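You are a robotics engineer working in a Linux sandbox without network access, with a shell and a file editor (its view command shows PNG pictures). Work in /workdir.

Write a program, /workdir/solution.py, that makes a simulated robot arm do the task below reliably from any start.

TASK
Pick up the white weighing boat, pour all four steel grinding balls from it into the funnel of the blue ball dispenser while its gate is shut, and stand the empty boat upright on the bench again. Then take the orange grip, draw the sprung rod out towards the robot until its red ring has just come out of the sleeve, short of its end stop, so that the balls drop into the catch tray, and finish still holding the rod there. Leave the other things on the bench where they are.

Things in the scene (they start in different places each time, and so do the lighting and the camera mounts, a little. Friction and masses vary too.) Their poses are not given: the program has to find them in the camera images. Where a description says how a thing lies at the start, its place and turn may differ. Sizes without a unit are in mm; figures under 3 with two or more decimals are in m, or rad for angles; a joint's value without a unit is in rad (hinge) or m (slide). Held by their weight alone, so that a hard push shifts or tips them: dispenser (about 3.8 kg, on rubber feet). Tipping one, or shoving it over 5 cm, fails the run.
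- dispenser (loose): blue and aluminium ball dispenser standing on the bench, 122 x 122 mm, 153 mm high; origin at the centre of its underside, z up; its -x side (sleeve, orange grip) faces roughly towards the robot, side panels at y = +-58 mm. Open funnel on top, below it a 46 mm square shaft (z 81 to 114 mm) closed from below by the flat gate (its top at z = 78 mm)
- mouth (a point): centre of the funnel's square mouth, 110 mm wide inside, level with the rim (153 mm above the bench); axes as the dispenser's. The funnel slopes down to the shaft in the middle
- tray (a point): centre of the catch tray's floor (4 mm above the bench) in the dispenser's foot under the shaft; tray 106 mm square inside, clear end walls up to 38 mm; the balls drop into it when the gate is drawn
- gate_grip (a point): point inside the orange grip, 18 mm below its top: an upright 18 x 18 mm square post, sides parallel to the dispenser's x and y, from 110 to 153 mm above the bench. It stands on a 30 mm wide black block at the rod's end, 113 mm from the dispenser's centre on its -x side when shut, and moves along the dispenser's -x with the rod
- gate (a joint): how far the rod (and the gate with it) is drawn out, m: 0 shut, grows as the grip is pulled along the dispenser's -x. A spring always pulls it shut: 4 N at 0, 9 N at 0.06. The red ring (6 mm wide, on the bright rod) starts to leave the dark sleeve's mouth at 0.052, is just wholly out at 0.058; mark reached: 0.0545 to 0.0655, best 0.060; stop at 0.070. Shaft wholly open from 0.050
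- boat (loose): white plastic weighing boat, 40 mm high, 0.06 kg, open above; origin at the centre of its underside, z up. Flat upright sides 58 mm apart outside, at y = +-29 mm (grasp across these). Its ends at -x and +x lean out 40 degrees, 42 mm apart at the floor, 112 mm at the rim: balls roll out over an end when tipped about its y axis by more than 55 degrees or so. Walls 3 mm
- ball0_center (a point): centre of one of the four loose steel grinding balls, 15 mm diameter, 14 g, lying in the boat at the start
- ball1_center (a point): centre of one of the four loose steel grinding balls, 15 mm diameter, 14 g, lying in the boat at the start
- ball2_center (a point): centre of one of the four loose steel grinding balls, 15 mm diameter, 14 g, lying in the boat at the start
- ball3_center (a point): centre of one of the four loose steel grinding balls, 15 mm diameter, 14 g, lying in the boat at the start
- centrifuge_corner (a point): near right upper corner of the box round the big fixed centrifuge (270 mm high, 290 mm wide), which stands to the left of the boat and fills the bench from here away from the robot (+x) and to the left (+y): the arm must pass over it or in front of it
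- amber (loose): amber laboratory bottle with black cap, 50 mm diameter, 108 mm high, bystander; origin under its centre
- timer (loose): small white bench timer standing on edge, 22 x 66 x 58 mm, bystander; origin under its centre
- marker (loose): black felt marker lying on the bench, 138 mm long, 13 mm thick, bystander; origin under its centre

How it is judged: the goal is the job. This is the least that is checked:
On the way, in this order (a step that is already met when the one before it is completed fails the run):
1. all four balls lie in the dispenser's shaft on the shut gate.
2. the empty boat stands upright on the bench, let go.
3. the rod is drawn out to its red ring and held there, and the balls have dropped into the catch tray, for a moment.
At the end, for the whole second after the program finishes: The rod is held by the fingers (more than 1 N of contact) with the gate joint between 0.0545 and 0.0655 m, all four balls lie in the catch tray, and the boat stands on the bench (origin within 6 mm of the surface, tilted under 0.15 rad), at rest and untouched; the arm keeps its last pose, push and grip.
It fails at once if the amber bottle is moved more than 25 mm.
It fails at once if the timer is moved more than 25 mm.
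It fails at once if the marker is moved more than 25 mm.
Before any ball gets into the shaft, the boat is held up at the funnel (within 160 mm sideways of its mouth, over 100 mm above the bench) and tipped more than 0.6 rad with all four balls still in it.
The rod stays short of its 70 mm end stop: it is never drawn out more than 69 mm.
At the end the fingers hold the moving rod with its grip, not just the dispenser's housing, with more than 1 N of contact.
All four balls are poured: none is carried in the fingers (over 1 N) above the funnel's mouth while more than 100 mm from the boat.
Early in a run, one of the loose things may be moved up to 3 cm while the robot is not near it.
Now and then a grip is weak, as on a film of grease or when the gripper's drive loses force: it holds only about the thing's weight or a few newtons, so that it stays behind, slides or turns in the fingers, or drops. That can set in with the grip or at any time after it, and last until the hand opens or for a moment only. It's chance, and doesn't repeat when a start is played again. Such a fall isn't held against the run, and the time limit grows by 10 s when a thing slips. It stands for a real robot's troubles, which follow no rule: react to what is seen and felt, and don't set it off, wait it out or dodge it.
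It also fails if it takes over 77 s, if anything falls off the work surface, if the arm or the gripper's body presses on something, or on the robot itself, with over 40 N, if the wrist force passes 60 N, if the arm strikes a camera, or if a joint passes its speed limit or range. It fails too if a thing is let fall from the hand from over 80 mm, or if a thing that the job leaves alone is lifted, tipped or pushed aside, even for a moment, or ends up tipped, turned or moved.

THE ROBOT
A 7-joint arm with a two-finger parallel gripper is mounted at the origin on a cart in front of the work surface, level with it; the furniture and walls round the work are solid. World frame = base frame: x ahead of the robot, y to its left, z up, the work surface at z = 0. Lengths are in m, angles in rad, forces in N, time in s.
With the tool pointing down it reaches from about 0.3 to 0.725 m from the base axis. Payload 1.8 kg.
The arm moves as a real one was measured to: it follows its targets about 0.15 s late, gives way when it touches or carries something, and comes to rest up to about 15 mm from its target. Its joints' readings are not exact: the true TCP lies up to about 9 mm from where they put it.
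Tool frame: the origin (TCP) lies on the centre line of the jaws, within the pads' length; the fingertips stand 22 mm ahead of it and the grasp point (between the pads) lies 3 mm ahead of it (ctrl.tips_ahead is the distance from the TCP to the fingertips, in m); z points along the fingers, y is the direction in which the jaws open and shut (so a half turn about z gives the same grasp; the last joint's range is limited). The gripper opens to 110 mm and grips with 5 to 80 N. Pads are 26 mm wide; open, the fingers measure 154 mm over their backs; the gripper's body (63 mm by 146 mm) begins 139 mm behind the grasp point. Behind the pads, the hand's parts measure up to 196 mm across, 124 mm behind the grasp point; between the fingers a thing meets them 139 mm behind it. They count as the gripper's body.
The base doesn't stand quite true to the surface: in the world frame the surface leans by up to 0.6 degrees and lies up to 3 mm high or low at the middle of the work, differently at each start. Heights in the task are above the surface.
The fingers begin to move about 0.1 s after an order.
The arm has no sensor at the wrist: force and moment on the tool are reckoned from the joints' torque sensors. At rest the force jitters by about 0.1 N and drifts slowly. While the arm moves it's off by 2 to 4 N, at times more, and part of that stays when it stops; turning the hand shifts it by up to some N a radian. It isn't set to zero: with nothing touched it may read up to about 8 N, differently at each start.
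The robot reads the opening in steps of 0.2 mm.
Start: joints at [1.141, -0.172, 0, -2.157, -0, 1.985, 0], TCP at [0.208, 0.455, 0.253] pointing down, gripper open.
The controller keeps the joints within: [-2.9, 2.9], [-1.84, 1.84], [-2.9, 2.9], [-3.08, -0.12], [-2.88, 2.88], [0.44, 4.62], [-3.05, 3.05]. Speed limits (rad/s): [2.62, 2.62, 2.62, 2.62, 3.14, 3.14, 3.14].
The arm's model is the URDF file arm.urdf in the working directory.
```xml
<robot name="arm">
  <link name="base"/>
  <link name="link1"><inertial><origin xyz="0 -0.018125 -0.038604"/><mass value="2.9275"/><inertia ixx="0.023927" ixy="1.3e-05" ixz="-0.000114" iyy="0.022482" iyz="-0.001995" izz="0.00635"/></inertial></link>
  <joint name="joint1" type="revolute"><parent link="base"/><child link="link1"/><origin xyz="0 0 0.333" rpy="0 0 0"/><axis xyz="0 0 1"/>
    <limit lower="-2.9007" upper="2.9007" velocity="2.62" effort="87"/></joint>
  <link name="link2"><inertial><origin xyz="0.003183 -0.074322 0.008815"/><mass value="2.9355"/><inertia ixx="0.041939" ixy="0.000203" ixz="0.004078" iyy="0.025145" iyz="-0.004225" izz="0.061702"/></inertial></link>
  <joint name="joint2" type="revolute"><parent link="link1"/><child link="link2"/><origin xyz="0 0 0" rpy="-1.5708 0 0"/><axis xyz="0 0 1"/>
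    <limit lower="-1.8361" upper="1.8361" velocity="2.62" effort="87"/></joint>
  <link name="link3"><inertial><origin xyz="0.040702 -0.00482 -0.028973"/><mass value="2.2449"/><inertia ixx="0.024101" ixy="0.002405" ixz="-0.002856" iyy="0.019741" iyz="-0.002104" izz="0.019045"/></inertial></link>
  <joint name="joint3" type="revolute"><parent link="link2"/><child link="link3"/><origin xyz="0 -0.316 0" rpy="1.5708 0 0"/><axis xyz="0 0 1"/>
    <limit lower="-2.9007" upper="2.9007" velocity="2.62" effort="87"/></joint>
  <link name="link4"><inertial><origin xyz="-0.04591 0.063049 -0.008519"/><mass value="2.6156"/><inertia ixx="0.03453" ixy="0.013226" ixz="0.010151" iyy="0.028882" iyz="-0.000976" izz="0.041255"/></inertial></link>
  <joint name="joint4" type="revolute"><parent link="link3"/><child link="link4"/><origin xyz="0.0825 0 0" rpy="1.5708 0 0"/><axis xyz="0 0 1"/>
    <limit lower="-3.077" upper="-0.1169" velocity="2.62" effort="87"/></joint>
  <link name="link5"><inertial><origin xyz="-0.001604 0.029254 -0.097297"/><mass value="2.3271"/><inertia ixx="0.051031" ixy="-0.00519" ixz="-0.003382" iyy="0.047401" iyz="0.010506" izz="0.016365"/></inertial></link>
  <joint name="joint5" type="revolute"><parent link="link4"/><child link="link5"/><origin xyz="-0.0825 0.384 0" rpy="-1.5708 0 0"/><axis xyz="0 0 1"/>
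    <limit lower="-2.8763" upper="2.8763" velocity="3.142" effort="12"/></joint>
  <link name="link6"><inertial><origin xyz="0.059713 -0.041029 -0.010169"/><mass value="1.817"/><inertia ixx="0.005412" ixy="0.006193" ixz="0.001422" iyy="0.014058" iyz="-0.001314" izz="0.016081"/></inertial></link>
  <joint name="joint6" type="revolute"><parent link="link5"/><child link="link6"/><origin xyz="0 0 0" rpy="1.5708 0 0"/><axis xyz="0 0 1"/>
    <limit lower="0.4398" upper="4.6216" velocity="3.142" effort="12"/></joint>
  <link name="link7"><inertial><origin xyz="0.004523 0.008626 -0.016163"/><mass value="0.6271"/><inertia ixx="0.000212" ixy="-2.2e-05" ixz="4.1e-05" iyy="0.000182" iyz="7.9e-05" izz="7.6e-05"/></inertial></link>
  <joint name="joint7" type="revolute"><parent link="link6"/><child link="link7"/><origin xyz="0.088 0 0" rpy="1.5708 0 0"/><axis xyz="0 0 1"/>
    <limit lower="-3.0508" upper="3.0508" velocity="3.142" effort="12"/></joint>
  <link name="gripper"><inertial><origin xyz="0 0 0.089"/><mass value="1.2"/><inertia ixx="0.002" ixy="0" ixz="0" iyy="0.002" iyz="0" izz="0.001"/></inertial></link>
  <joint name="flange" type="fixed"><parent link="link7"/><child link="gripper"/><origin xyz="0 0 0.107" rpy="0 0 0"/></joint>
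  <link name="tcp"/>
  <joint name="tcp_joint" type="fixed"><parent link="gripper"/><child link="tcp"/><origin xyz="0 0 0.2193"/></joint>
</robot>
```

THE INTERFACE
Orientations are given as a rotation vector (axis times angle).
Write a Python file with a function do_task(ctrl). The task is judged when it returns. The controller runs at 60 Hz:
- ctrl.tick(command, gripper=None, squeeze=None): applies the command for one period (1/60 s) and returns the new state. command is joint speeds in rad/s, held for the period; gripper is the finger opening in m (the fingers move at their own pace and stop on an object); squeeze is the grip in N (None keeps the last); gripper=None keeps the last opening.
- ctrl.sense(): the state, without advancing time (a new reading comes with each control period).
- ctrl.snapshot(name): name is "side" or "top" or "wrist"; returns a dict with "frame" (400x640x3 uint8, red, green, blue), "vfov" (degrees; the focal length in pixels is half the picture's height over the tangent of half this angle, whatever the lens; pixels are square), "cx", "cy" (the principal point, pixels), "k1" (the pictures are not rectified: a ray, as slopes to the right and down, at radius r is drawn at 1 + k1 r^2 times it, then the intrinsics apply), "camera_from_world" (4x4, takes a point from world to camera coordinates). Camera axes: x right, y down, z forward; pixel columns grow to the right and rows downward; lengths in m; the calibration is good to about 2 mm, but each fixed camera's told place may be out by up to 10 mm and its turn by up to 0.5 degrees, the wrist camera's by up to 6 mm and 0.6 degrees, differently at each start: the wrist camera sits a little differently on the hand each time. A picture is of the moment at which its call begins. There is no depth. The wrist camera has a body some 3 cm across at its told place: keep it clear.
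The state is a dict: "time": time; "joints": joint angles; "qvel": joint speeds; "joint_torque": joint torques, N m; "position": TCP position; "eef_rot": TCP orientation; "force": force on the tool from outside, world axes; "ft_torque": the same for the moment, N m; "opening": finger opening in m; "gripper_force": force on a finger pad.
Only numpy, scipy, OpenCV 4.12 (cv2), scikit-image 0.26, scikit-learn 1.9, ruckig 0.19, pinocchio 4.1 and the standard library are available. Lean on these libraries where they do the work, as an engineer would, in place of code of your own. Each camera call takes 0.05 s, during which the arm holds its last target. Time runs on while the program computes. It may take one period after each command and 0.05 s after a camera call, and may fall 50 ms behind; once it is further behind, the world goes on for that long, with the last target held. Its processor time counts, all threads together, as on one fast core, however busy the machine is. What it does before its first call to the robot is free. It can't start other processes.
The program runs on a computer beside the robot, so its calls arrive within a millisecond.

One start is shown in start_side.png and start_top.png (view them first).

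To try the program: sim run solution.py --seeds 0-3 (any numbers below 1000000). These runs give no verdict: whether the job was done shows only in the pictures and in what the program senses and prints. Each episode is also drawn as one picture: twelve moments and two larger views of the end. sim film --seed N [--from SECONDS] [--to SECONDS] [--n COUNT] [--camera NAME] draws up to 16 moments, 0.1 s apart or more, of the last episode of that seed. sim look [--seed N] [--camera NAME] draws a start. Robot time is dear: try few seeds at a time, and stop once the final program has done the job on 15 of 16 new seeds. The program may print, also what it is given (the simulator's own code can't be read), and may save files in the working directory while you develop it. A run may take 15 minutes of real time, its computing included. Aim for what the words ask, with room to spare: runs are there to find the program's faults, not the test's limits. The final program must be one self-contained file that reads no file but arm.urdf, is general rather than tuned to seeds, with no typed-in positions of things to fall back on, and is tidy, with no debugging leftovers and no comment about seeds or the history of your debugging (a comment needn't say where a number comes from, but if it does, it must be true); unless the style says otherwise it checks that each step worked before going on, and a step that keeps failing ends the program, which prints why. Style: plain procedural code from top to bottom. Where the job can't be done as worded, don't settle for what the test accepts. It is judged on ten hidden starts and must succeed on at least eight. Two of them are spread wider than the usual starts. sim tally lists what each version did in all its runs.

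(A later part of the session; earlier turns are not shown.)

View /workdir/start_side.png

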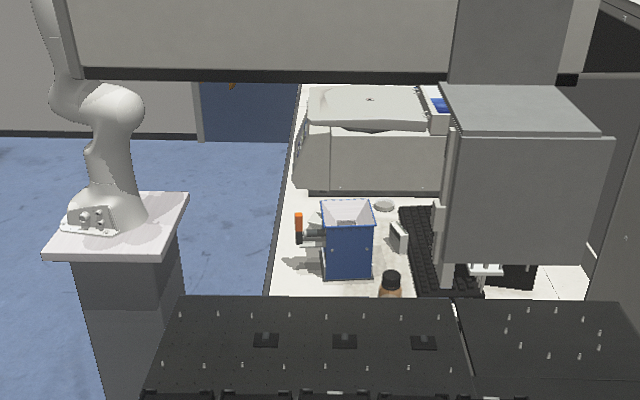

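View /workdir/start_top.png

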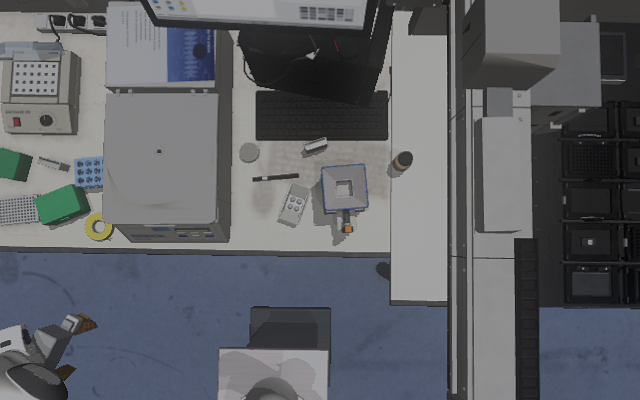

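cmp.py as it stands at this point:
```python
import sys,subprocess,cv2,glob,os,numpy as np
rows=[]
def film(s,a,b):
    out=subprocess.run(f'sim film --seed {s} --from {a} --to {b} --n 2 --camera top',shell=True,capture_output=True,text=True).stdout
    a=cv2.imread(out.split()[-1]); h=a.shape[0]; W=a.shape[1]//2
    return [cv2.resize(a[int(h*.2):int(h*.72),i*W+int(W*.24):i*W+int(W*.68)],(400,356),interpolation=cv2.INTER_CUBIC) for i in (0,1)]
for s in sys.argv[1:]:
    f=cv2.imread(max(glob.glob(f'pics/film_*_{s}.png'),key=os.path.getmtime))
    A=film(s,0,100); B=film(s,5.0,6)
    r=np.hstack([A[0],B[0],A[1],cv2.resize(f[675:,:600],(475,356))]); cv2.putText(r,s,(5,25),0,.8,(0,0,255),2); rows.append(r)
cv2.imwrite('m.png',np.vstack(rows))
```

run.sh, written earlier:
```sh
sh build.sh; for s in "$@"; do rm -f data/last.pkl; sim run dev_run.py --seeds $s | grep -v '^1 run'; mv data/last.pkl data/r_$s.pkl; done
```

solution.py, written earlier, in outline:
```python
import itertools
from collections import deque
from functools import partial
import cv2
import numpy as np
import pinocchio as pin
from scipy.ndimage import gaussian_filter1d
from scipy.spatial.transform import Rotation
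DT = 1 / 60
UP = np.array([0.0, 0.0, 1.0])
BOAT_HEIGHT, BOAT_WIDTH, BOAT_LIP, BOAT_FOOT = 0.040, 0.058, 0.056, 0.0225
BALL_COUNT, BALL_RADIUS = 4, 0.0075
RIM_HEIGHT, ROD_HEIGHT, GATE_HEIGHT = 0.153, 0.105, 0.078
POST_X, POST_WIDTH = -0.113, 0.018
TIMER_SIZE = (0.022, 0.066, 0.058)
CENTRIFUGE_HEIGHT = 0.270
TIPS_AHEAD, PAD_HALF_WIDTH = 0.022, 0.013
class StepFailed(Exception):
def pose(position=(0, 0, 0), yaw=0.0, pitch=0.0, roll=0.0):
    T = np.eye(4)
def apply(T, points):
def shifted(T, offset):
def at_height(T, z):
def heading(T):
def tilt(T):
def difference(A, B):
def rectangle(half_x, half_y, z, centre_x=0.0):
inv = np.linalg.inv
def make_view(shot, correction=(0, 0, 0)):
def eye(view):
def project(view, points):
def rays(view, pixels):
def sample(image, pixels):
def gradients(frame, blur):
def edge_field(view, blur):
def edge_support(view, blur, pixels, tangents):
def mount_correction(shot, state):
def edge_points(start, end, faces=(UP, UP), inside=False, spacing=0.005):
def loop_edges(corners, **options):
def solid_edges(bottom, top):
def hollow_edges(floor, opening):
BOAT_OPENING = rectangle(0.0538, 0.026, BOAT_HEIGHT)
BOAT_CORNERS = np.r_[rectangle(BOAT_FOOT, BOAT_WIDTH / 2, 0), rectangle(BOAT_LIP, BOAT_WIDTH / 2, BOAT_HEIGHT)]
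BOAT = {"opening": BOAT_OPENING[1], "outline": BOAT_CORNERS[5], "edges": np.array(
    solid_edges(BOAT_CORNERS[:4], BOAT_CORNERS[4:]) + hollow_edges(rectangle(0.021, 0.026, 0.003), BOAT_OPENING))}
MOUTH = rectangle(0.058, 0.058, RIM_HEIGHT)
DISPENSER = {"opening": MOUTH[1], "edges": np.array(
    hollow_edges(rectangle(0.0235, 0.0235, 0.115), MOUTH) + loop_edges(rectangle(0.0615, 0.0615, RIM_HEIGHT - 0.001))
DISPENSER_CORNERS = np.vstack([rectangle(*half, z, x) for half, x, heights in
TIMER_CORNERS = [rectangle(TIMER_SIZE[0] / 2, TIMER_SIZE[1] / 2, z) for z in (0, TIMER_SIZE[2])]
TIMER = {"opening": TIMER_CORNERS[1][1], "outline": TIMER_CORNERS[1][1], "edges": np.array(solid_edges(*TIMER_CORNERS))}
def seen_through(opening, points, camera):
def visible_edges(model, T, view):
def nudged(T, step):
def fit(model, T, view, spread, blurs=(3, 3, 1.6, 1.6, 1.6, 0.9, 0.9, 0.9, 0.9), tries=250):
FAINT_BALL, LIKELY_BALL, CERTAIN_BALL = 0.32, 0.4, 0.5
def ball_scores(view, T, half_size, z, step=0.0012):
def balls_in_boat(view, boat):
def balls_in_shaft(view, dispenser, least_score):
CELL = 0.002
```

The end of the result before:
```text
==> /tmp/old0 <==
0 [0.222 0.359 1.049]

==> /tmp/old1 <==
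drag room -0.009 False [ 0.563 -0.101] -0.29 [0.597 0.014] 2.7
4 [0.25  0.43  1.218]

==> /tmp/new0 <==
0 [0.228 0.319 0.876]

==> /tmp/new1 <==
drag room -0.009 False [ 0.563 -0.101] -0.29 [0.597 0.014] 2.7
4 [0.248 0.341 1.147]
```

```bash
cd /workdir && md5sum solution.py; sim run solution.py --seeds 300-303 | grep -v drawn && sim tally | tail -1 && python cmp.py 300 301 302 303
```

View /workdir/m.png

```text
fcea1e73c84a1b56b2b1f29b58213278  solution.py
seed 300: ran (37.04 s, 1.18 s of it while the program computed)
  peaks (forces smoothed over 0.04 s; joint_speed as a share of its limit): {'wrist_N': 9.4, 'joint_speed': 0.66}
  printed:
     28.9 s  four balls are in the shaft and the boat stands on the bench
     35.6 s  the rod is held 60.1 mm out, with its red ring showing
seed 301: ran (32.5 s, 1.37 s of it while the program computed)
  peaks (forces smoothed over 0.04 s; joint_speed as a share of its limit): {'wrist_N': 3.6, 'joint_speed': 0.68}
  printed:
    stopped: the boat is empty, but only 3 balls are in the shaft
seed 302: ran (35.34 s, 1.21 s of it while the program computed)
  peaks (forces smoothed over 0.04 s; joint_speed as a share of its limit): {'wrist_N': 9.51, 'joint_speed': 0.59}
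  printed:
     27.2 s  four balls are in the shaft and the boat stands on the bench
     33.9 s  the rod is held 60.9 mm out, with its red ring showing
seed 303: ran (35.18 s, 1.2 s of it while the program computed)
  peaks (forces smoothed over 0.04 s; joint_speed as a share of its limit): {'wrist_N': 9.46, 'joint_speed': 0.58}
  printed:
     26.9 s  four balls are in the shaft and the boat stands on the bench
     33.8 s  the rod is held 59.7 mm out, with its red ring showing
4 run
version 16, solution.py as it stands: 4 runs, on seeds 300-303; peak wrist force 10 N, highest fall 64 mm, largest shift of a thing to be left alone 0 mm
```

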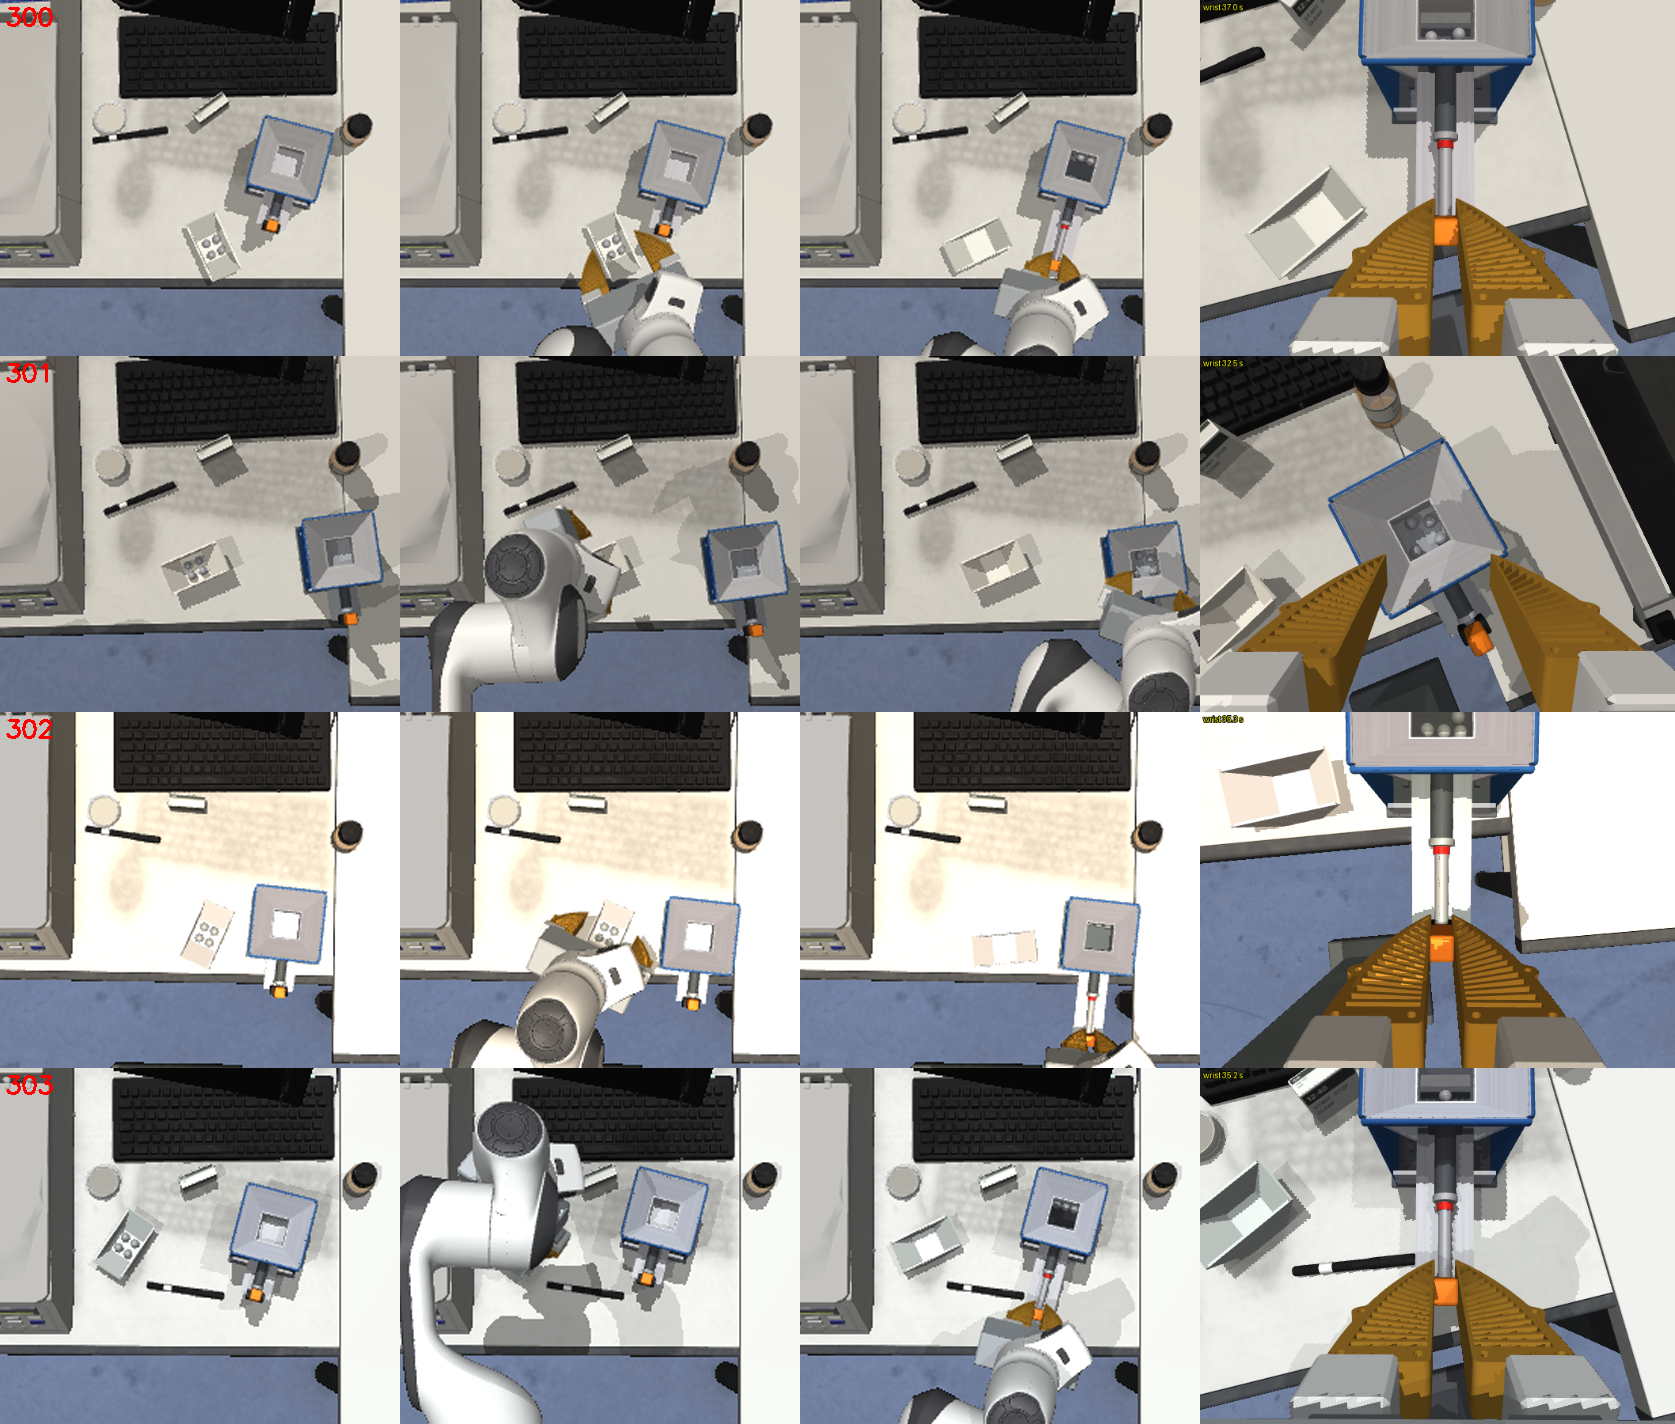

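```bash
cd /workdir && sh run.sh 301; cat replay.py; ls data/*.pkl; grep -h 'ball_scores shaft' data/r_*.txt | head -70
```

```text
seed 301: ran (39.97 s, 1.52 s of it while the program computed)
  peaks (forces smoothed over 0.04 s; joint_speed as a share of its limit): {'wrist_N': 9.47, 'joint_speed': 0.68}
  printed:
      2.3   [2] plan_grasp [180. -10. -68.] 0.086 room [0.0845]
      4.7   [3] plan_grasp [180. -10. -68.] 0.086 room [0.0844]
     18.2   [22] ball_scores boat [0.15 0.14 0.14 0.11]
     29.2   [26] ball_scores shaft [0.39 0.36 0.35 0.31]
     30.0   [27] ball_scores shaft [0.44 0.42 0.41 0.32]
     30.0 s  four balls are in the shaft and the boat stands on the bench
     38.5 s  the rod is held 61.3 mm out, with its red ring showing
     38.5   [32] ball_scores shaft [0.26 0.19 0.19 0.18]
seed 301 drawn, picture: /workdir/pics/film_66_301.png
import pickle,sys,solution as S
from solution import *
np.set_printoptions(precision=3,suppress=True,linewidth=200)
class RP:
    def __init__(s,n): s.log,s.P=pickle.load(open(f'data/r_{n}.pkl','rb'));s.i=s.j=0
    def sense(s): return s.P[s.j][1]
    def tick(s,*a,**k): s.i+=1;return s.log[s.i-1][2]
    def snapshot(s,n): s.j+=1;return s.P[s.j-1][2]
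def capture(n,name):
    A=[];f=getattr(S,name)
    def g(*a): A.append(a);return f(*a)
    setattr(S,name,g)
    try: S.do_task(RP(n))
    except IndexError: print('replay ended')
    setattr(S,name,f);return A
data/beam.pkl
data/p0.pkl
data/p1_177391.pkl
data/p1_177531.pkl
data/p2_181061.pkl
data/p2_181144.pkl
data/p2_181229.pkl
data/p2_181323.pkl
data/p2_181419.pkl
data/p2_181516.pkl
data/p2_181617.pkl
data/p2_181713.pkl
data/r_10.pkl
data/r_100.pkl
data/r_101.pkl
data/r_102.pkl
data/r_103.pkl
data/r_104.pkl
data/r_11.pkl
data/r_13.pkl
data/r_19.pkl
data/r_2.pkl
data/r_20.pkl
data/r_28.pkl
data/r_301.pkl
data/r_36.pkl
data/r_38.pkl
data/r_4.pkl
data/r_43.pkl
data/r_45.pkl
data/sd.pkl
 28.8   [25] ball_scores shaft [0.56 0.44 0.42 0.39]
 35.4   [29] ball_scores shaft [0.25 0.19 0.18 0.13]
 41.0   [27] ball_scores shaft [0.55 0.48 0.47 0.43]
 57.6   [34] ball_scores shaft [0.28 0.23 0.2  0.15]
 27.0   [24] ball_scores shaft [0.61 0.5  0.44 0.41]
 42.9   [31] ball_scores shaft [0.24 0.23 0.2  0.19]
 41.8   [35] ball_scores shaft [0.53 0.46 0.43 0.3 ]
 42.6   [36] ball_scores shaft [0.57 0.41 0.39 0.28]
 43.8   [37] ball_scores shaft [0.48 0.43 0.38 0.29]
 30.6   [26] ball_scores shaft [0.6  0.47 0.47 0.45]
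 37.1   [30] ball_scores shaft [0.24 0.22 0.14 0.14]
 34.8   [28] ball_scores shaft [0.59 0.51 0.44 0.42]
 41.3   [32] ball_scores shaft [0.06 0.04 0.02 0.  ]
 65.5   [46] ball_scores shaft [0.63 0.56 0.5  0.47]
 72.2   [50] ball_scores shaft [0.35 0.28 0.21 0.14]
 30.0   [26] ball_scores shaft [0.6  0.48 0.43 0.41]
 36.5   [30] ball_scores shaft [0.23 0.2  0.18 0.15]
 39.1   [28] ball_scores shaft [0.44 0.38 0.37 0.35]
 46.0   [32] ball_scores shaft [0.25 0.21 0.19 0.14]
 30.4   [25] ball_scores shaft [0.51 0.47 0.43 0.4 ]
 37.3   [29] ball_scores shaft [0.31 0.22 0.21 0.17]
 29.5   [27] ball_scores shaft [0.56 0.54 0.51 0.45]
 36.3   [31] ball_scores shaft [0.22 0.21 0.16 0.15]
 37.3   [28] ball_scores shaft [0.53 0.52 0.5  0.5 ]
 43.8   [32] ball_scores shaft [0.02 0.02 0.01 0.  ]
 29.2   [26] ball_scores shaft [0.39 0.36 0.35 0.31]
 30.0   [27] ball_scores shaft [0.44 0.42 0.41 0.32]
 38.5   [32] ball_scores shaft [0.26 0.19 0.19 0.18]
 27.6   [24] ball_scores shaft [0.52 0.52 0.51 0.48]
 34.1   [28] ball_scores shaft [0.3  0.18 0.17 0.13]
 30.9   [26] ball_scores shaft [0.61 0.47 0.47 0.34]
 37.7   [30] ball_scores shaft [0.19 0.15 0.14 0.13]
```

```bash
cd /workdir && cat > t21.py <<'EOF'
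import pickle,re,glob,solution as S
from solution import *
np.set_printoptions(precision=2,suppress=True,linewidth=200)
out=[]
for f in sorted(glob.glob('data/r_*.txt')):
    n=f[7:-4];log,P=pickle.load(open(f[:-3]+'pkl','rb'))
    mc=mount_correction(P[0][2],P[0][1]);d=None
    for line in open(f):
        m=re.search(r'refit_dispenser True \[(.*?)\] (\S+)',line)
        if m: d=pose(np.array(m[1].split(),float),float(m[2]))
        m=re.search(r'\[(\d+)\] ball_scores shaft \[(\S+)',line)
        if m and float(m[2])>.38:
            _,st,shot=P[int(m[1])];v=make_view(shot,mc);v.update(tool=tool_pose(st),opening=st['opening'])
            sc={'dispenser':d};refit_dispenser(sc,v,finger_silhouette(v));v['fields']={}
            out.append((n,v,sc['dispenser']))
pickle.dump(out,open('data/shaft.pkl','wb'))
T=[]
for n,v,d in out:
    c=project(v,apply(d,[0,0,.0855])).astype(int);im=cv2.resize(v['frame'][c[1]-40:c[1]+40,c[0]-40:c[0]+40,::-1],None,fx=4,fy=4,interpolation=cv2.INTER_CUBIC);cv2.putText(im,n,(3,20),0,.7,(0,0,255),2);T.append(im)
while len(T)%5:T.append(T[0]*0)
cv2.imwrite('m.png',np.vstack([np.hstack(T[i:i+5]) for i in range(0,len(T),5)]))
EOF
python t21.py
```

View /workdir/m.png

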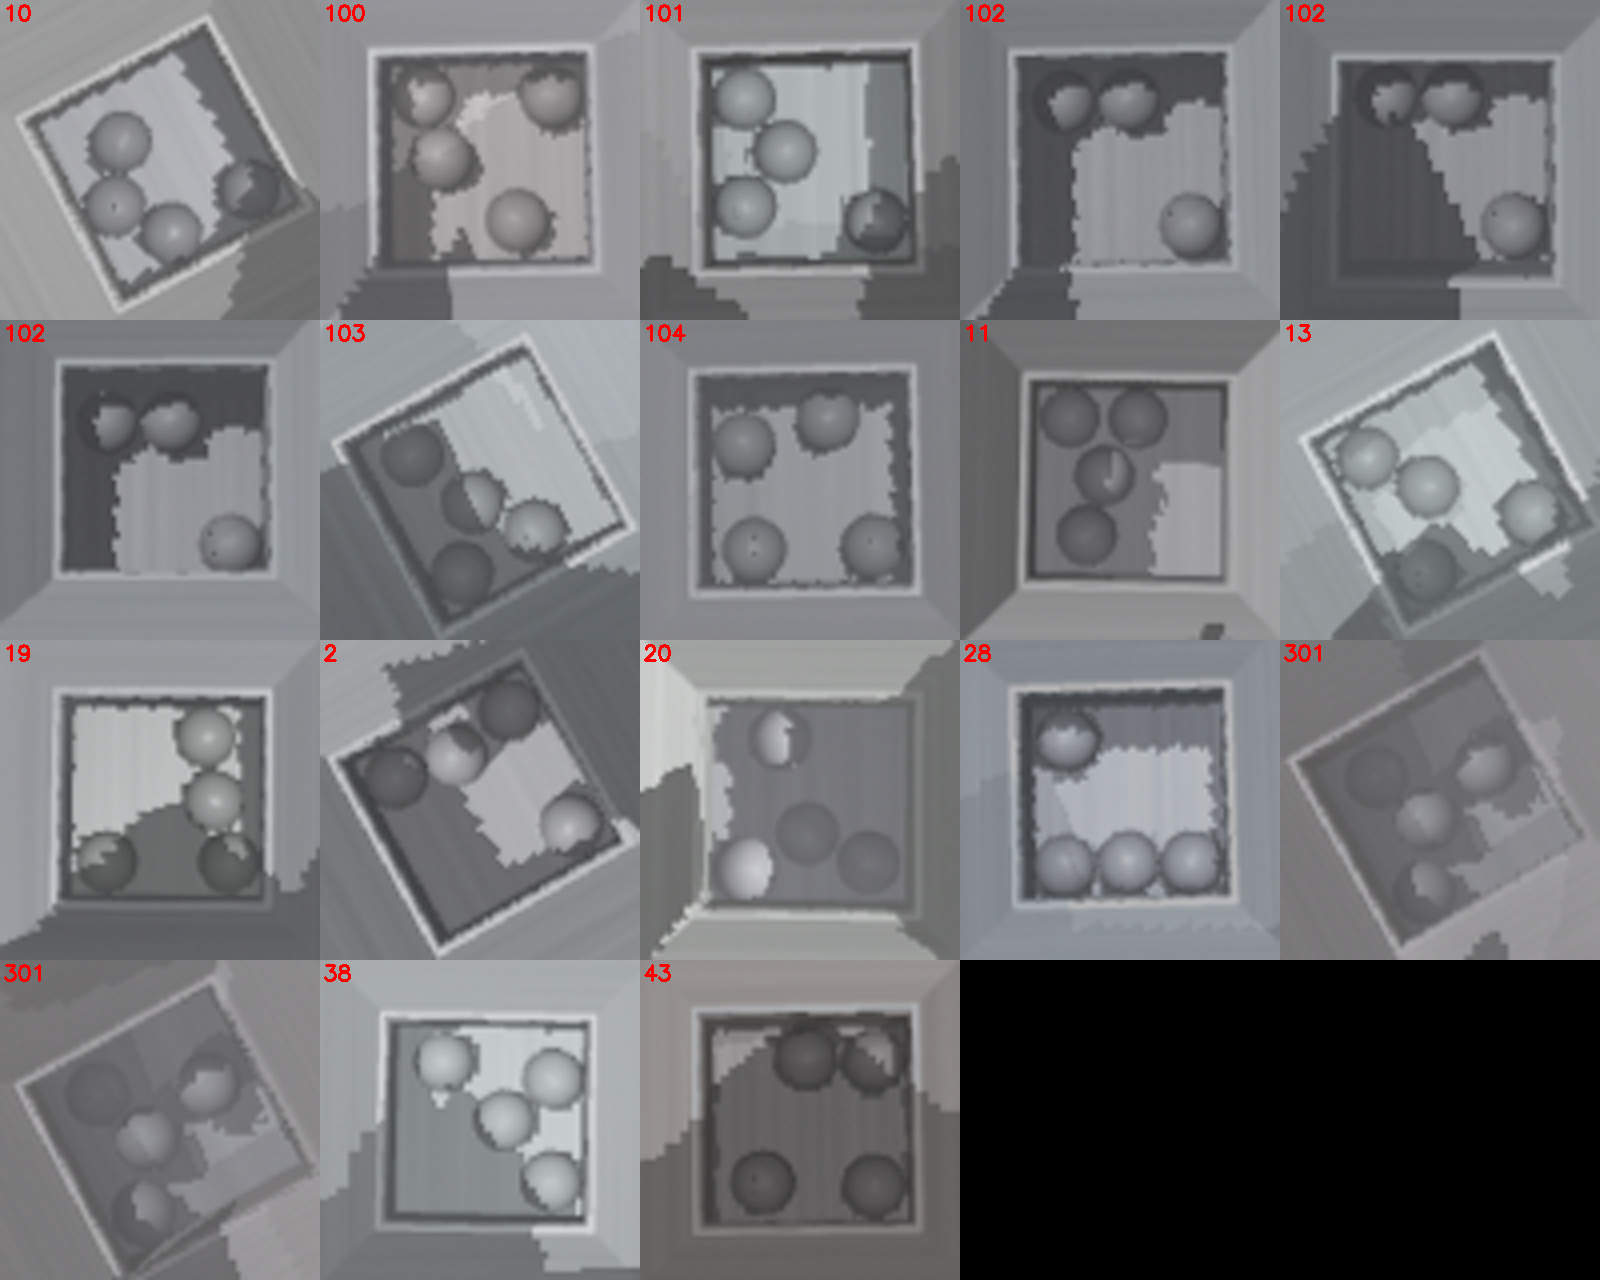

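```bash
cd /workdir && cat > t22.py <<'EOF'
import pickle,itertools
from solution import *
np.set_printoptions(precision=2,suppress=True,linewidth=200)
D=pickle.load(open('data/shaft.pkl','rb'))
def scores(view,T,floor,k,rad,blur,half,n=28,step=.0012,z=.0855):
    grid=np.array([[x,y,z] for x in np.arange(-half,half,step) for y in np.arange(-half,half,step)])
    centres=apply(T,grid);angles=np.linspace(0,2*np.pi,n,endpoint=False)
    facing=Rotation.align_vectors([centres.mean(0)-eye(view)],[UP])[0]
    circle=facing.apply(np.c_[np.cos(angles),np.sin(angles),0*angles])
    pixels=project(view,centres[:,None]+rad*BALL_RADIUS*circle)
    t=np.roll(pixels[0],1,0)-np.roll(pixels[0],-1,0);tx,ty=(t/np.linalg.norm(t,axis=1,keepdims=True)).T[...,None]
    gx,gy=(sample(g,pixels)/8 for g in gradients(view['frame'],blur))
    r,a=(np.linalg.norm(p,axis=-1) for p in (gx*ty-gy*tx,gx*tx+gy*ty))
    s=(np.maximum(r-k*a,0)/(np.hypot(r,a)+floor)).mean(1);P=[]
    for _ in range(5):
        P.append(s.max());s[np.linalg.norm(grid-grid[np.argmax(s)],axis=1)<1.7*BALL_RADIUS]=0
    return np.array(P)
if __name__=='__main__':
  R=[]
  for p in itertools.product((.3,.8,1.5,3),(1,2,3),(.85,.9,.96,1.02),(.5,.9),(.018,)):
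    S=[scores(v,d,*p) for n,v,d in D]
    t=np.array([s[2 if n=='102' else 3] for s,(n,_,_) in zip(S,D)]);f=np.array([s[3 if n=='102' else 4] for s,(n,_,_) in zip(S,D)])
    R.append(((t.mean()-f.mean())/(t.std()+f.std()),p,t.min(),f.max(),t.mean(),f.mean()))
  for r in sorted(R,reverse=True)[:12]+[r for r in R if r[1][:4]==(3,2,.96,.5)]:print(r[1],np.array([r[0],*r[2:]]))
EOF
python t22.py
```

```text
(0.3, 1, 0.9, 0.5, 0.018) [2.77 0.57 0.5  0.66 0.45]
(0.3, 1, 0.85, 0.5, 0.018) [2.64 0.57 0.5  0.65 0.45]
(0.8, 1, 0.85, 0.5, 0.018) [2.53 0.53 0.48 0.62 0.42]
(0.3, 1, 0.96, 0.5, 0.018) [2.52 0.57 0.49 0.64 0.44]
(0.3, 2, 0.96, 0.5, 0.018) [2.52 0.42 0.36 0.49 0.29]
(0.8, 1, 0.9, 0.5, 0.018) [2.49 0.53 0.47 0.62 0.42]
(0.3, 2, 1.02, 0.5, 0.018) [2.47 0.4  0.35 0.46 0.3 ]
(0.8, 2, 1.02, 0.5, 0.018) [2.4  0.38 0.33 0.44 0.28]
(0.8, 2, 0.96, 0.5, 0.018) [2.4  0.4  0.34 0.47 0.27]
(0.8, 1, 0.96, 0.5, 0.018) [2.3  0.53 0.48 0.61 0.41]
(0.3, 2, 0.9, 0.5, 0.018) [2.28 0.39 0.34 0.49 0.3 ]
(1.5, 2, 1.02, 0.5, 0.018) [2.28 0.36 0.32 0.42 0.26]
(3, 2, 0.96, 0.5, 0.018) [1.92 0.32 0.3  0.41 0.23]
```

```bash
cd /workdir && cat > t23.py <<'EOF'
import re,glob,io,contextlib
from replay import *
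from t22 import scores
np.set_printoptions(precision=2,suppress=True,linewidth=200)
for f in sorted(glob.glob('data/r_*.txt')):
    n=f[7:-4];log,P=pickle.load(open(f[:-3]+'pkl','rb'))
    mc=mount_correction(P[0][2],P[0][1]);d=None;b=None;held=None
    def V(i):
        _,st,shot=P[i];v=make_view(shot,mc);v.update(tool=tool_pose(st),opening=st['opening']);return v
    for line in open(f):
        m=re.search(r'refit_dispenser True \[(.*?)\] (\S+)',line)
        if m: d=pose(np.array(m[1].split(),float),float(m[2]))
        m=re.search(r'\[(\d+)\] ball_scores shaft \[(\S+)',line)
        if m and float(m[2])<.38: print(n,'open shaft',scores(V(int(m[1])),d,.4,1,.9,.5,.018))
        m=re.search(r'\[(\d+)\] look_at_boat True \[(.*?)\]',line)
        if m:
            v=V(int(m[1]));B,s=find_upright(BOAT,v,map_distance(pose(np.array(m[2].split(),float)),(0,0))<.02,3)
            print(n,'  standing boat',scores(v,B,.4,1,.9,.5,.02,z=.0105),ball_scores(v,B,(.02,.02),.0105))
        m=re.search(r'\[(\d+)\] ball_scores boat',line)
        if m:
            v=V(int(m[1]))
            B,s=best_of(fit(BOAT,v['tool']@pose((0,0,.008),pitch=p)@pose((x,0,.023),roll=np.pi),v,(.005,.002,.005,.03,.1,.02),(6,3,3,1.6,1.6,.9,.9)) for p in np.radians([-40,-30,-20,-10,0,10,20,30,40]) for x in (-.008,.008))
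            print(n,'    held boat %.2f'%s,scores(v,B,.4,1,.9,.5,.02,z=.0105),line.split('boat')[1].strip())
EOF
python t23.py | sort -k2,3 -s
```

```text
10     held boat 0.53 [0.3  0.3  0.29 0.28 0.2 ] [0.13 0.13 0.11 0.11]
100     held boat 0.50 [0.32 0.29 0.27 0.27 0.23] [0.15 0.12 0.11 0.1 ]
101     held boat 0.55 [0.33 0.29 0.29 0.29 0.22] [0.14 0.13 0.12 0.12]
102     held boat 0.17 [0.56 0.51 0.43 0.42 0.32] [0.65 0.58 0.49 0.22]
102     held boat 0.49 [0.33 0.32 0.31 0.31 0.25] [0.16 0.15 0.13 0.12]
103     held boat 0.55 [0.34 0.33 0.32 0.3  0.25] [0.17 0.15 0.14 0.14]
104     held boat 0.56 [0.32 0.31 0.29 0.28 0.22] [0.12 0.12 0.12 0.11]
11     held boat 0.16 [0.51 0.46 0.43 0.33 0.32] [0.5  0.46 0.45 0.41]
11     held boat 0.17 [0.49 0.4  0.4  0.39 0.34] [0.5  0.47 0.46 0.38]
11     held boat 0.51 [0.37 0.33 0.31 0.3  0.26] [0.21 0.14 0.14 0.13]
13     held boat 0.46 [0.27 0.27 0.23 0.23 0.19] [0.11 0.1  0.07 0.07]
19     held boat 0.59 [0.34 0.32 0.29 0.27 0.24] [0.15 0.14 0.14 0.12]
2     held boat 0.55 [0.33 0.32 0.29 0.28 0.26] [0.16 0.15 0.12 0.11]
20     held boat 0.49 [0.33 0.33 0.33 0.3  0.25] [0.18 0.17 0.13 0.13]
28     held boat 0.49 [0.32 0.3  0.3  0.3  0.22] [0.14 0.13 0.12 0.12]
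301     held boat 0.46 [0.34 0.32 0.31 0.29 0.25] [0.15 0.14 0.14 0.11]
38     held boat 0.58 [0.34 0.33 0.28 0.28 0.23] [0.15 0.15 0.14 0.13]
43     held boat 0.55 [0.33 0.33 0.29 0.28 0.25] [0.15 0.14 0.14 0.13]
10   standing boat [0.92 0.9  0.89 0.69 0.4 ] [0.8  0.78 0.76 0.53]
10   standing boat [0.39 0.39 0.38 0.34 0.31] [0.22 0.18 0.18 0.18]
100   standing boat [0.73 0.73 0.71 0.71 0.33] [0.64 0.62 0.61 0.61]
100   standing boat [0.71 0.71 0.68 0.5  0.33] [0.59 0.48 0.47 0.21]
100   standing boat [0.58 0.46 0.42 0.37 0.35] [0.32 0.22 0.21 0.21]
101   standing boat [0.91 0.89 0.89 0.87 0.35] [0.81 0.78 0.78 0.72]
101   standing boat [0.39 0.37 0.35 0.35 0.32] [0.22 0.2  0.18 0.17]
102   standing boat [0.84 0.83 0.76 0.73 0.34] [0.71 0.71 0.57 0.56]
102   standing boat [0.78 0.74 0.7  0.4  0.39] [0.66 0.55 0.46 0.24]
102   standing boat [0.44 0.42 0.33 0.33 0.32] [0.25 0.21 0.18 0.17]
103   standing boat [0.88 0.86 0.8  0.71 0.46] [0.74 0.68 0.62 0.61]
103   standing boat [0.41 0.36 0.35 0.34 0.24] [0.23 0.19 0.19 0.19]
104   standing boat [0.89 0.88 0.88 0.85 0.35] [0.78 0.78 0.77 0.71]
104   standing boat [0.89 0.87 0.85 0.85 0.35] [0.78 0.76 0.71 0.71]
104   standing boat [0.35 0.32 0.31 0.31 0.22] [0.14 0.14 0.14 0.14]
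11   standing boat [0.75 0.73 0.63 0.61 0.4 ] [0.59 0.53 0.49 0.45]
11   standing boat [0.74 0.73 0.61 0.6  0.46] [0.57 0.56 0.51 0.43]
11   standing boat [0.68 0.68 0.65 0.64 0.42] [0.48 0.46 0.45 0.44]
11   standing boat [0.69 0.67 0.67 0.64 0.46] [0.53 0.48 0.47 0.45]
11   standing boat [0.36 0.36 0.35 0.34 0.33] [0.2  0.2  0.18 0.16]
13   standing boat [0.88 0.87 0.86 0.85 0.36] [0.75 0.73 0.7  0.68]
13   standing boat [0.42 0.38 0.37 0.35 0.35] [0.21 0.19 0.17 0.16]
19   standing boat [0.81 0.81 0.77 0.74 0.34] [0.73 0.7  0.64 0.59]
19   standing boat [0.91 0.89 0.82 0.76 0.36] [0.81 0.75 0.67 0.57]
19   standing boat [0.36 0.33 0.33 0.32 0.23] [0.19 0.19 0.17 0.16]
2   standing boat [0.77 0.7  0.7  0.69 0.35] [0.67 0.58 0.53 0.53]
2   standing boat [0.38 0.33 0.33 0.33 0.28] [0.2  0.17 0.14 0.13]
20   standing boat [0.93 0.91 0.75 0.67 0.6 ] [0.8  0.77 0.47 0.45]
20   standing boat [0.36 0.32 0.32 0.29 0.28] [0.21 0.2  0.19 0.13]
28   standing boat [0.81 0.76 0.72 0.59 0.35] [0.61 0.61 0.52 0.48]
28   standing boat [0.74 0.73 0.69 0.63 0.43] [0.62 0.49 0.48 0.47]
28   standing boat [0.47 0.42 0.37 0.35 0.35] [0.3  0.2  0.19 0.18]
301   standing boat [0.82 0.81 0.64 0.6  0.35] [0.59 0.58 0.41 0.39]
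301   standing boat [0.37 0.35 0.33 0.31 0.3 ] [0.17 0.17 0.16 0.16]
36   standing boat [0.9  0.82 0.79 0.75 0.32] [0.78 0.75 0.71 0.69]
36   standing boat [0.34 0.34 0.32 0.32 0.24] [0.22 0.17 0.15 0.15]
38   standing boat [0.89 0.89 0.83 0.65 0.35] [0.77 0.76 0.66 0.57]
38   standing boat [0.34 0.34 0.33 0.32 0.21] [0.18 0.16 0.15 0.15]
43   standing boat [0.94 0.93 0.9  0.9  0.35] [0.85 0.82 0.81 0.78]
43   standing boat [0.44 0.38 0.35 0.32 0.29] [0.22 0.22 0.19 0.16]
45   standing boat [0.92 0.88 0.73 0.66 0.34] [0.81 0.77 0.56 0.54]
45   standing boat [0.64 0.61 0.6  0.58 0.38] [0.41 0.41 0.38 0.37]
45   standing boat [0.63 0.61 0.58 0.56 0.45] [0.51 0.41 0.39 0.38]
10 open shaft [0.46 0.44 0.35 0.33 0.28]
100 open shaft [0.51 0.46 0.36 0.3  0.29]
101 open shaft [0.46 0.46 0.42 0.35 0.32]
103 open shaft [0.42 0.37 0.3  0.28 0.28]
104 open shaft [0.13 0.13 0.11 0.   0.  ]
11 open shaft [0.64 0.51 0.43 0.27 0.26]
13 open shaft [0.46 0.34 0.29 0.27 0.27]
19 open shaft [0.53 0.35 0.32 0.31 0.23]
2 open shaft [0.58 0.48 0.42 0.33 0.23]
20 open shaft [0.48 0.43 0.43 0.34 0.3 ]
28 open shaft [0.09 0.08 0.   0.   0.  ]
301 open shaft [0.43 0.38 0.37 0.29 0.27]
38 open shaft [0.57 0.35 0.32 0.26 0.26]
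43 open shaft [0.43 0.39 0.3  0.28 0.28]
```

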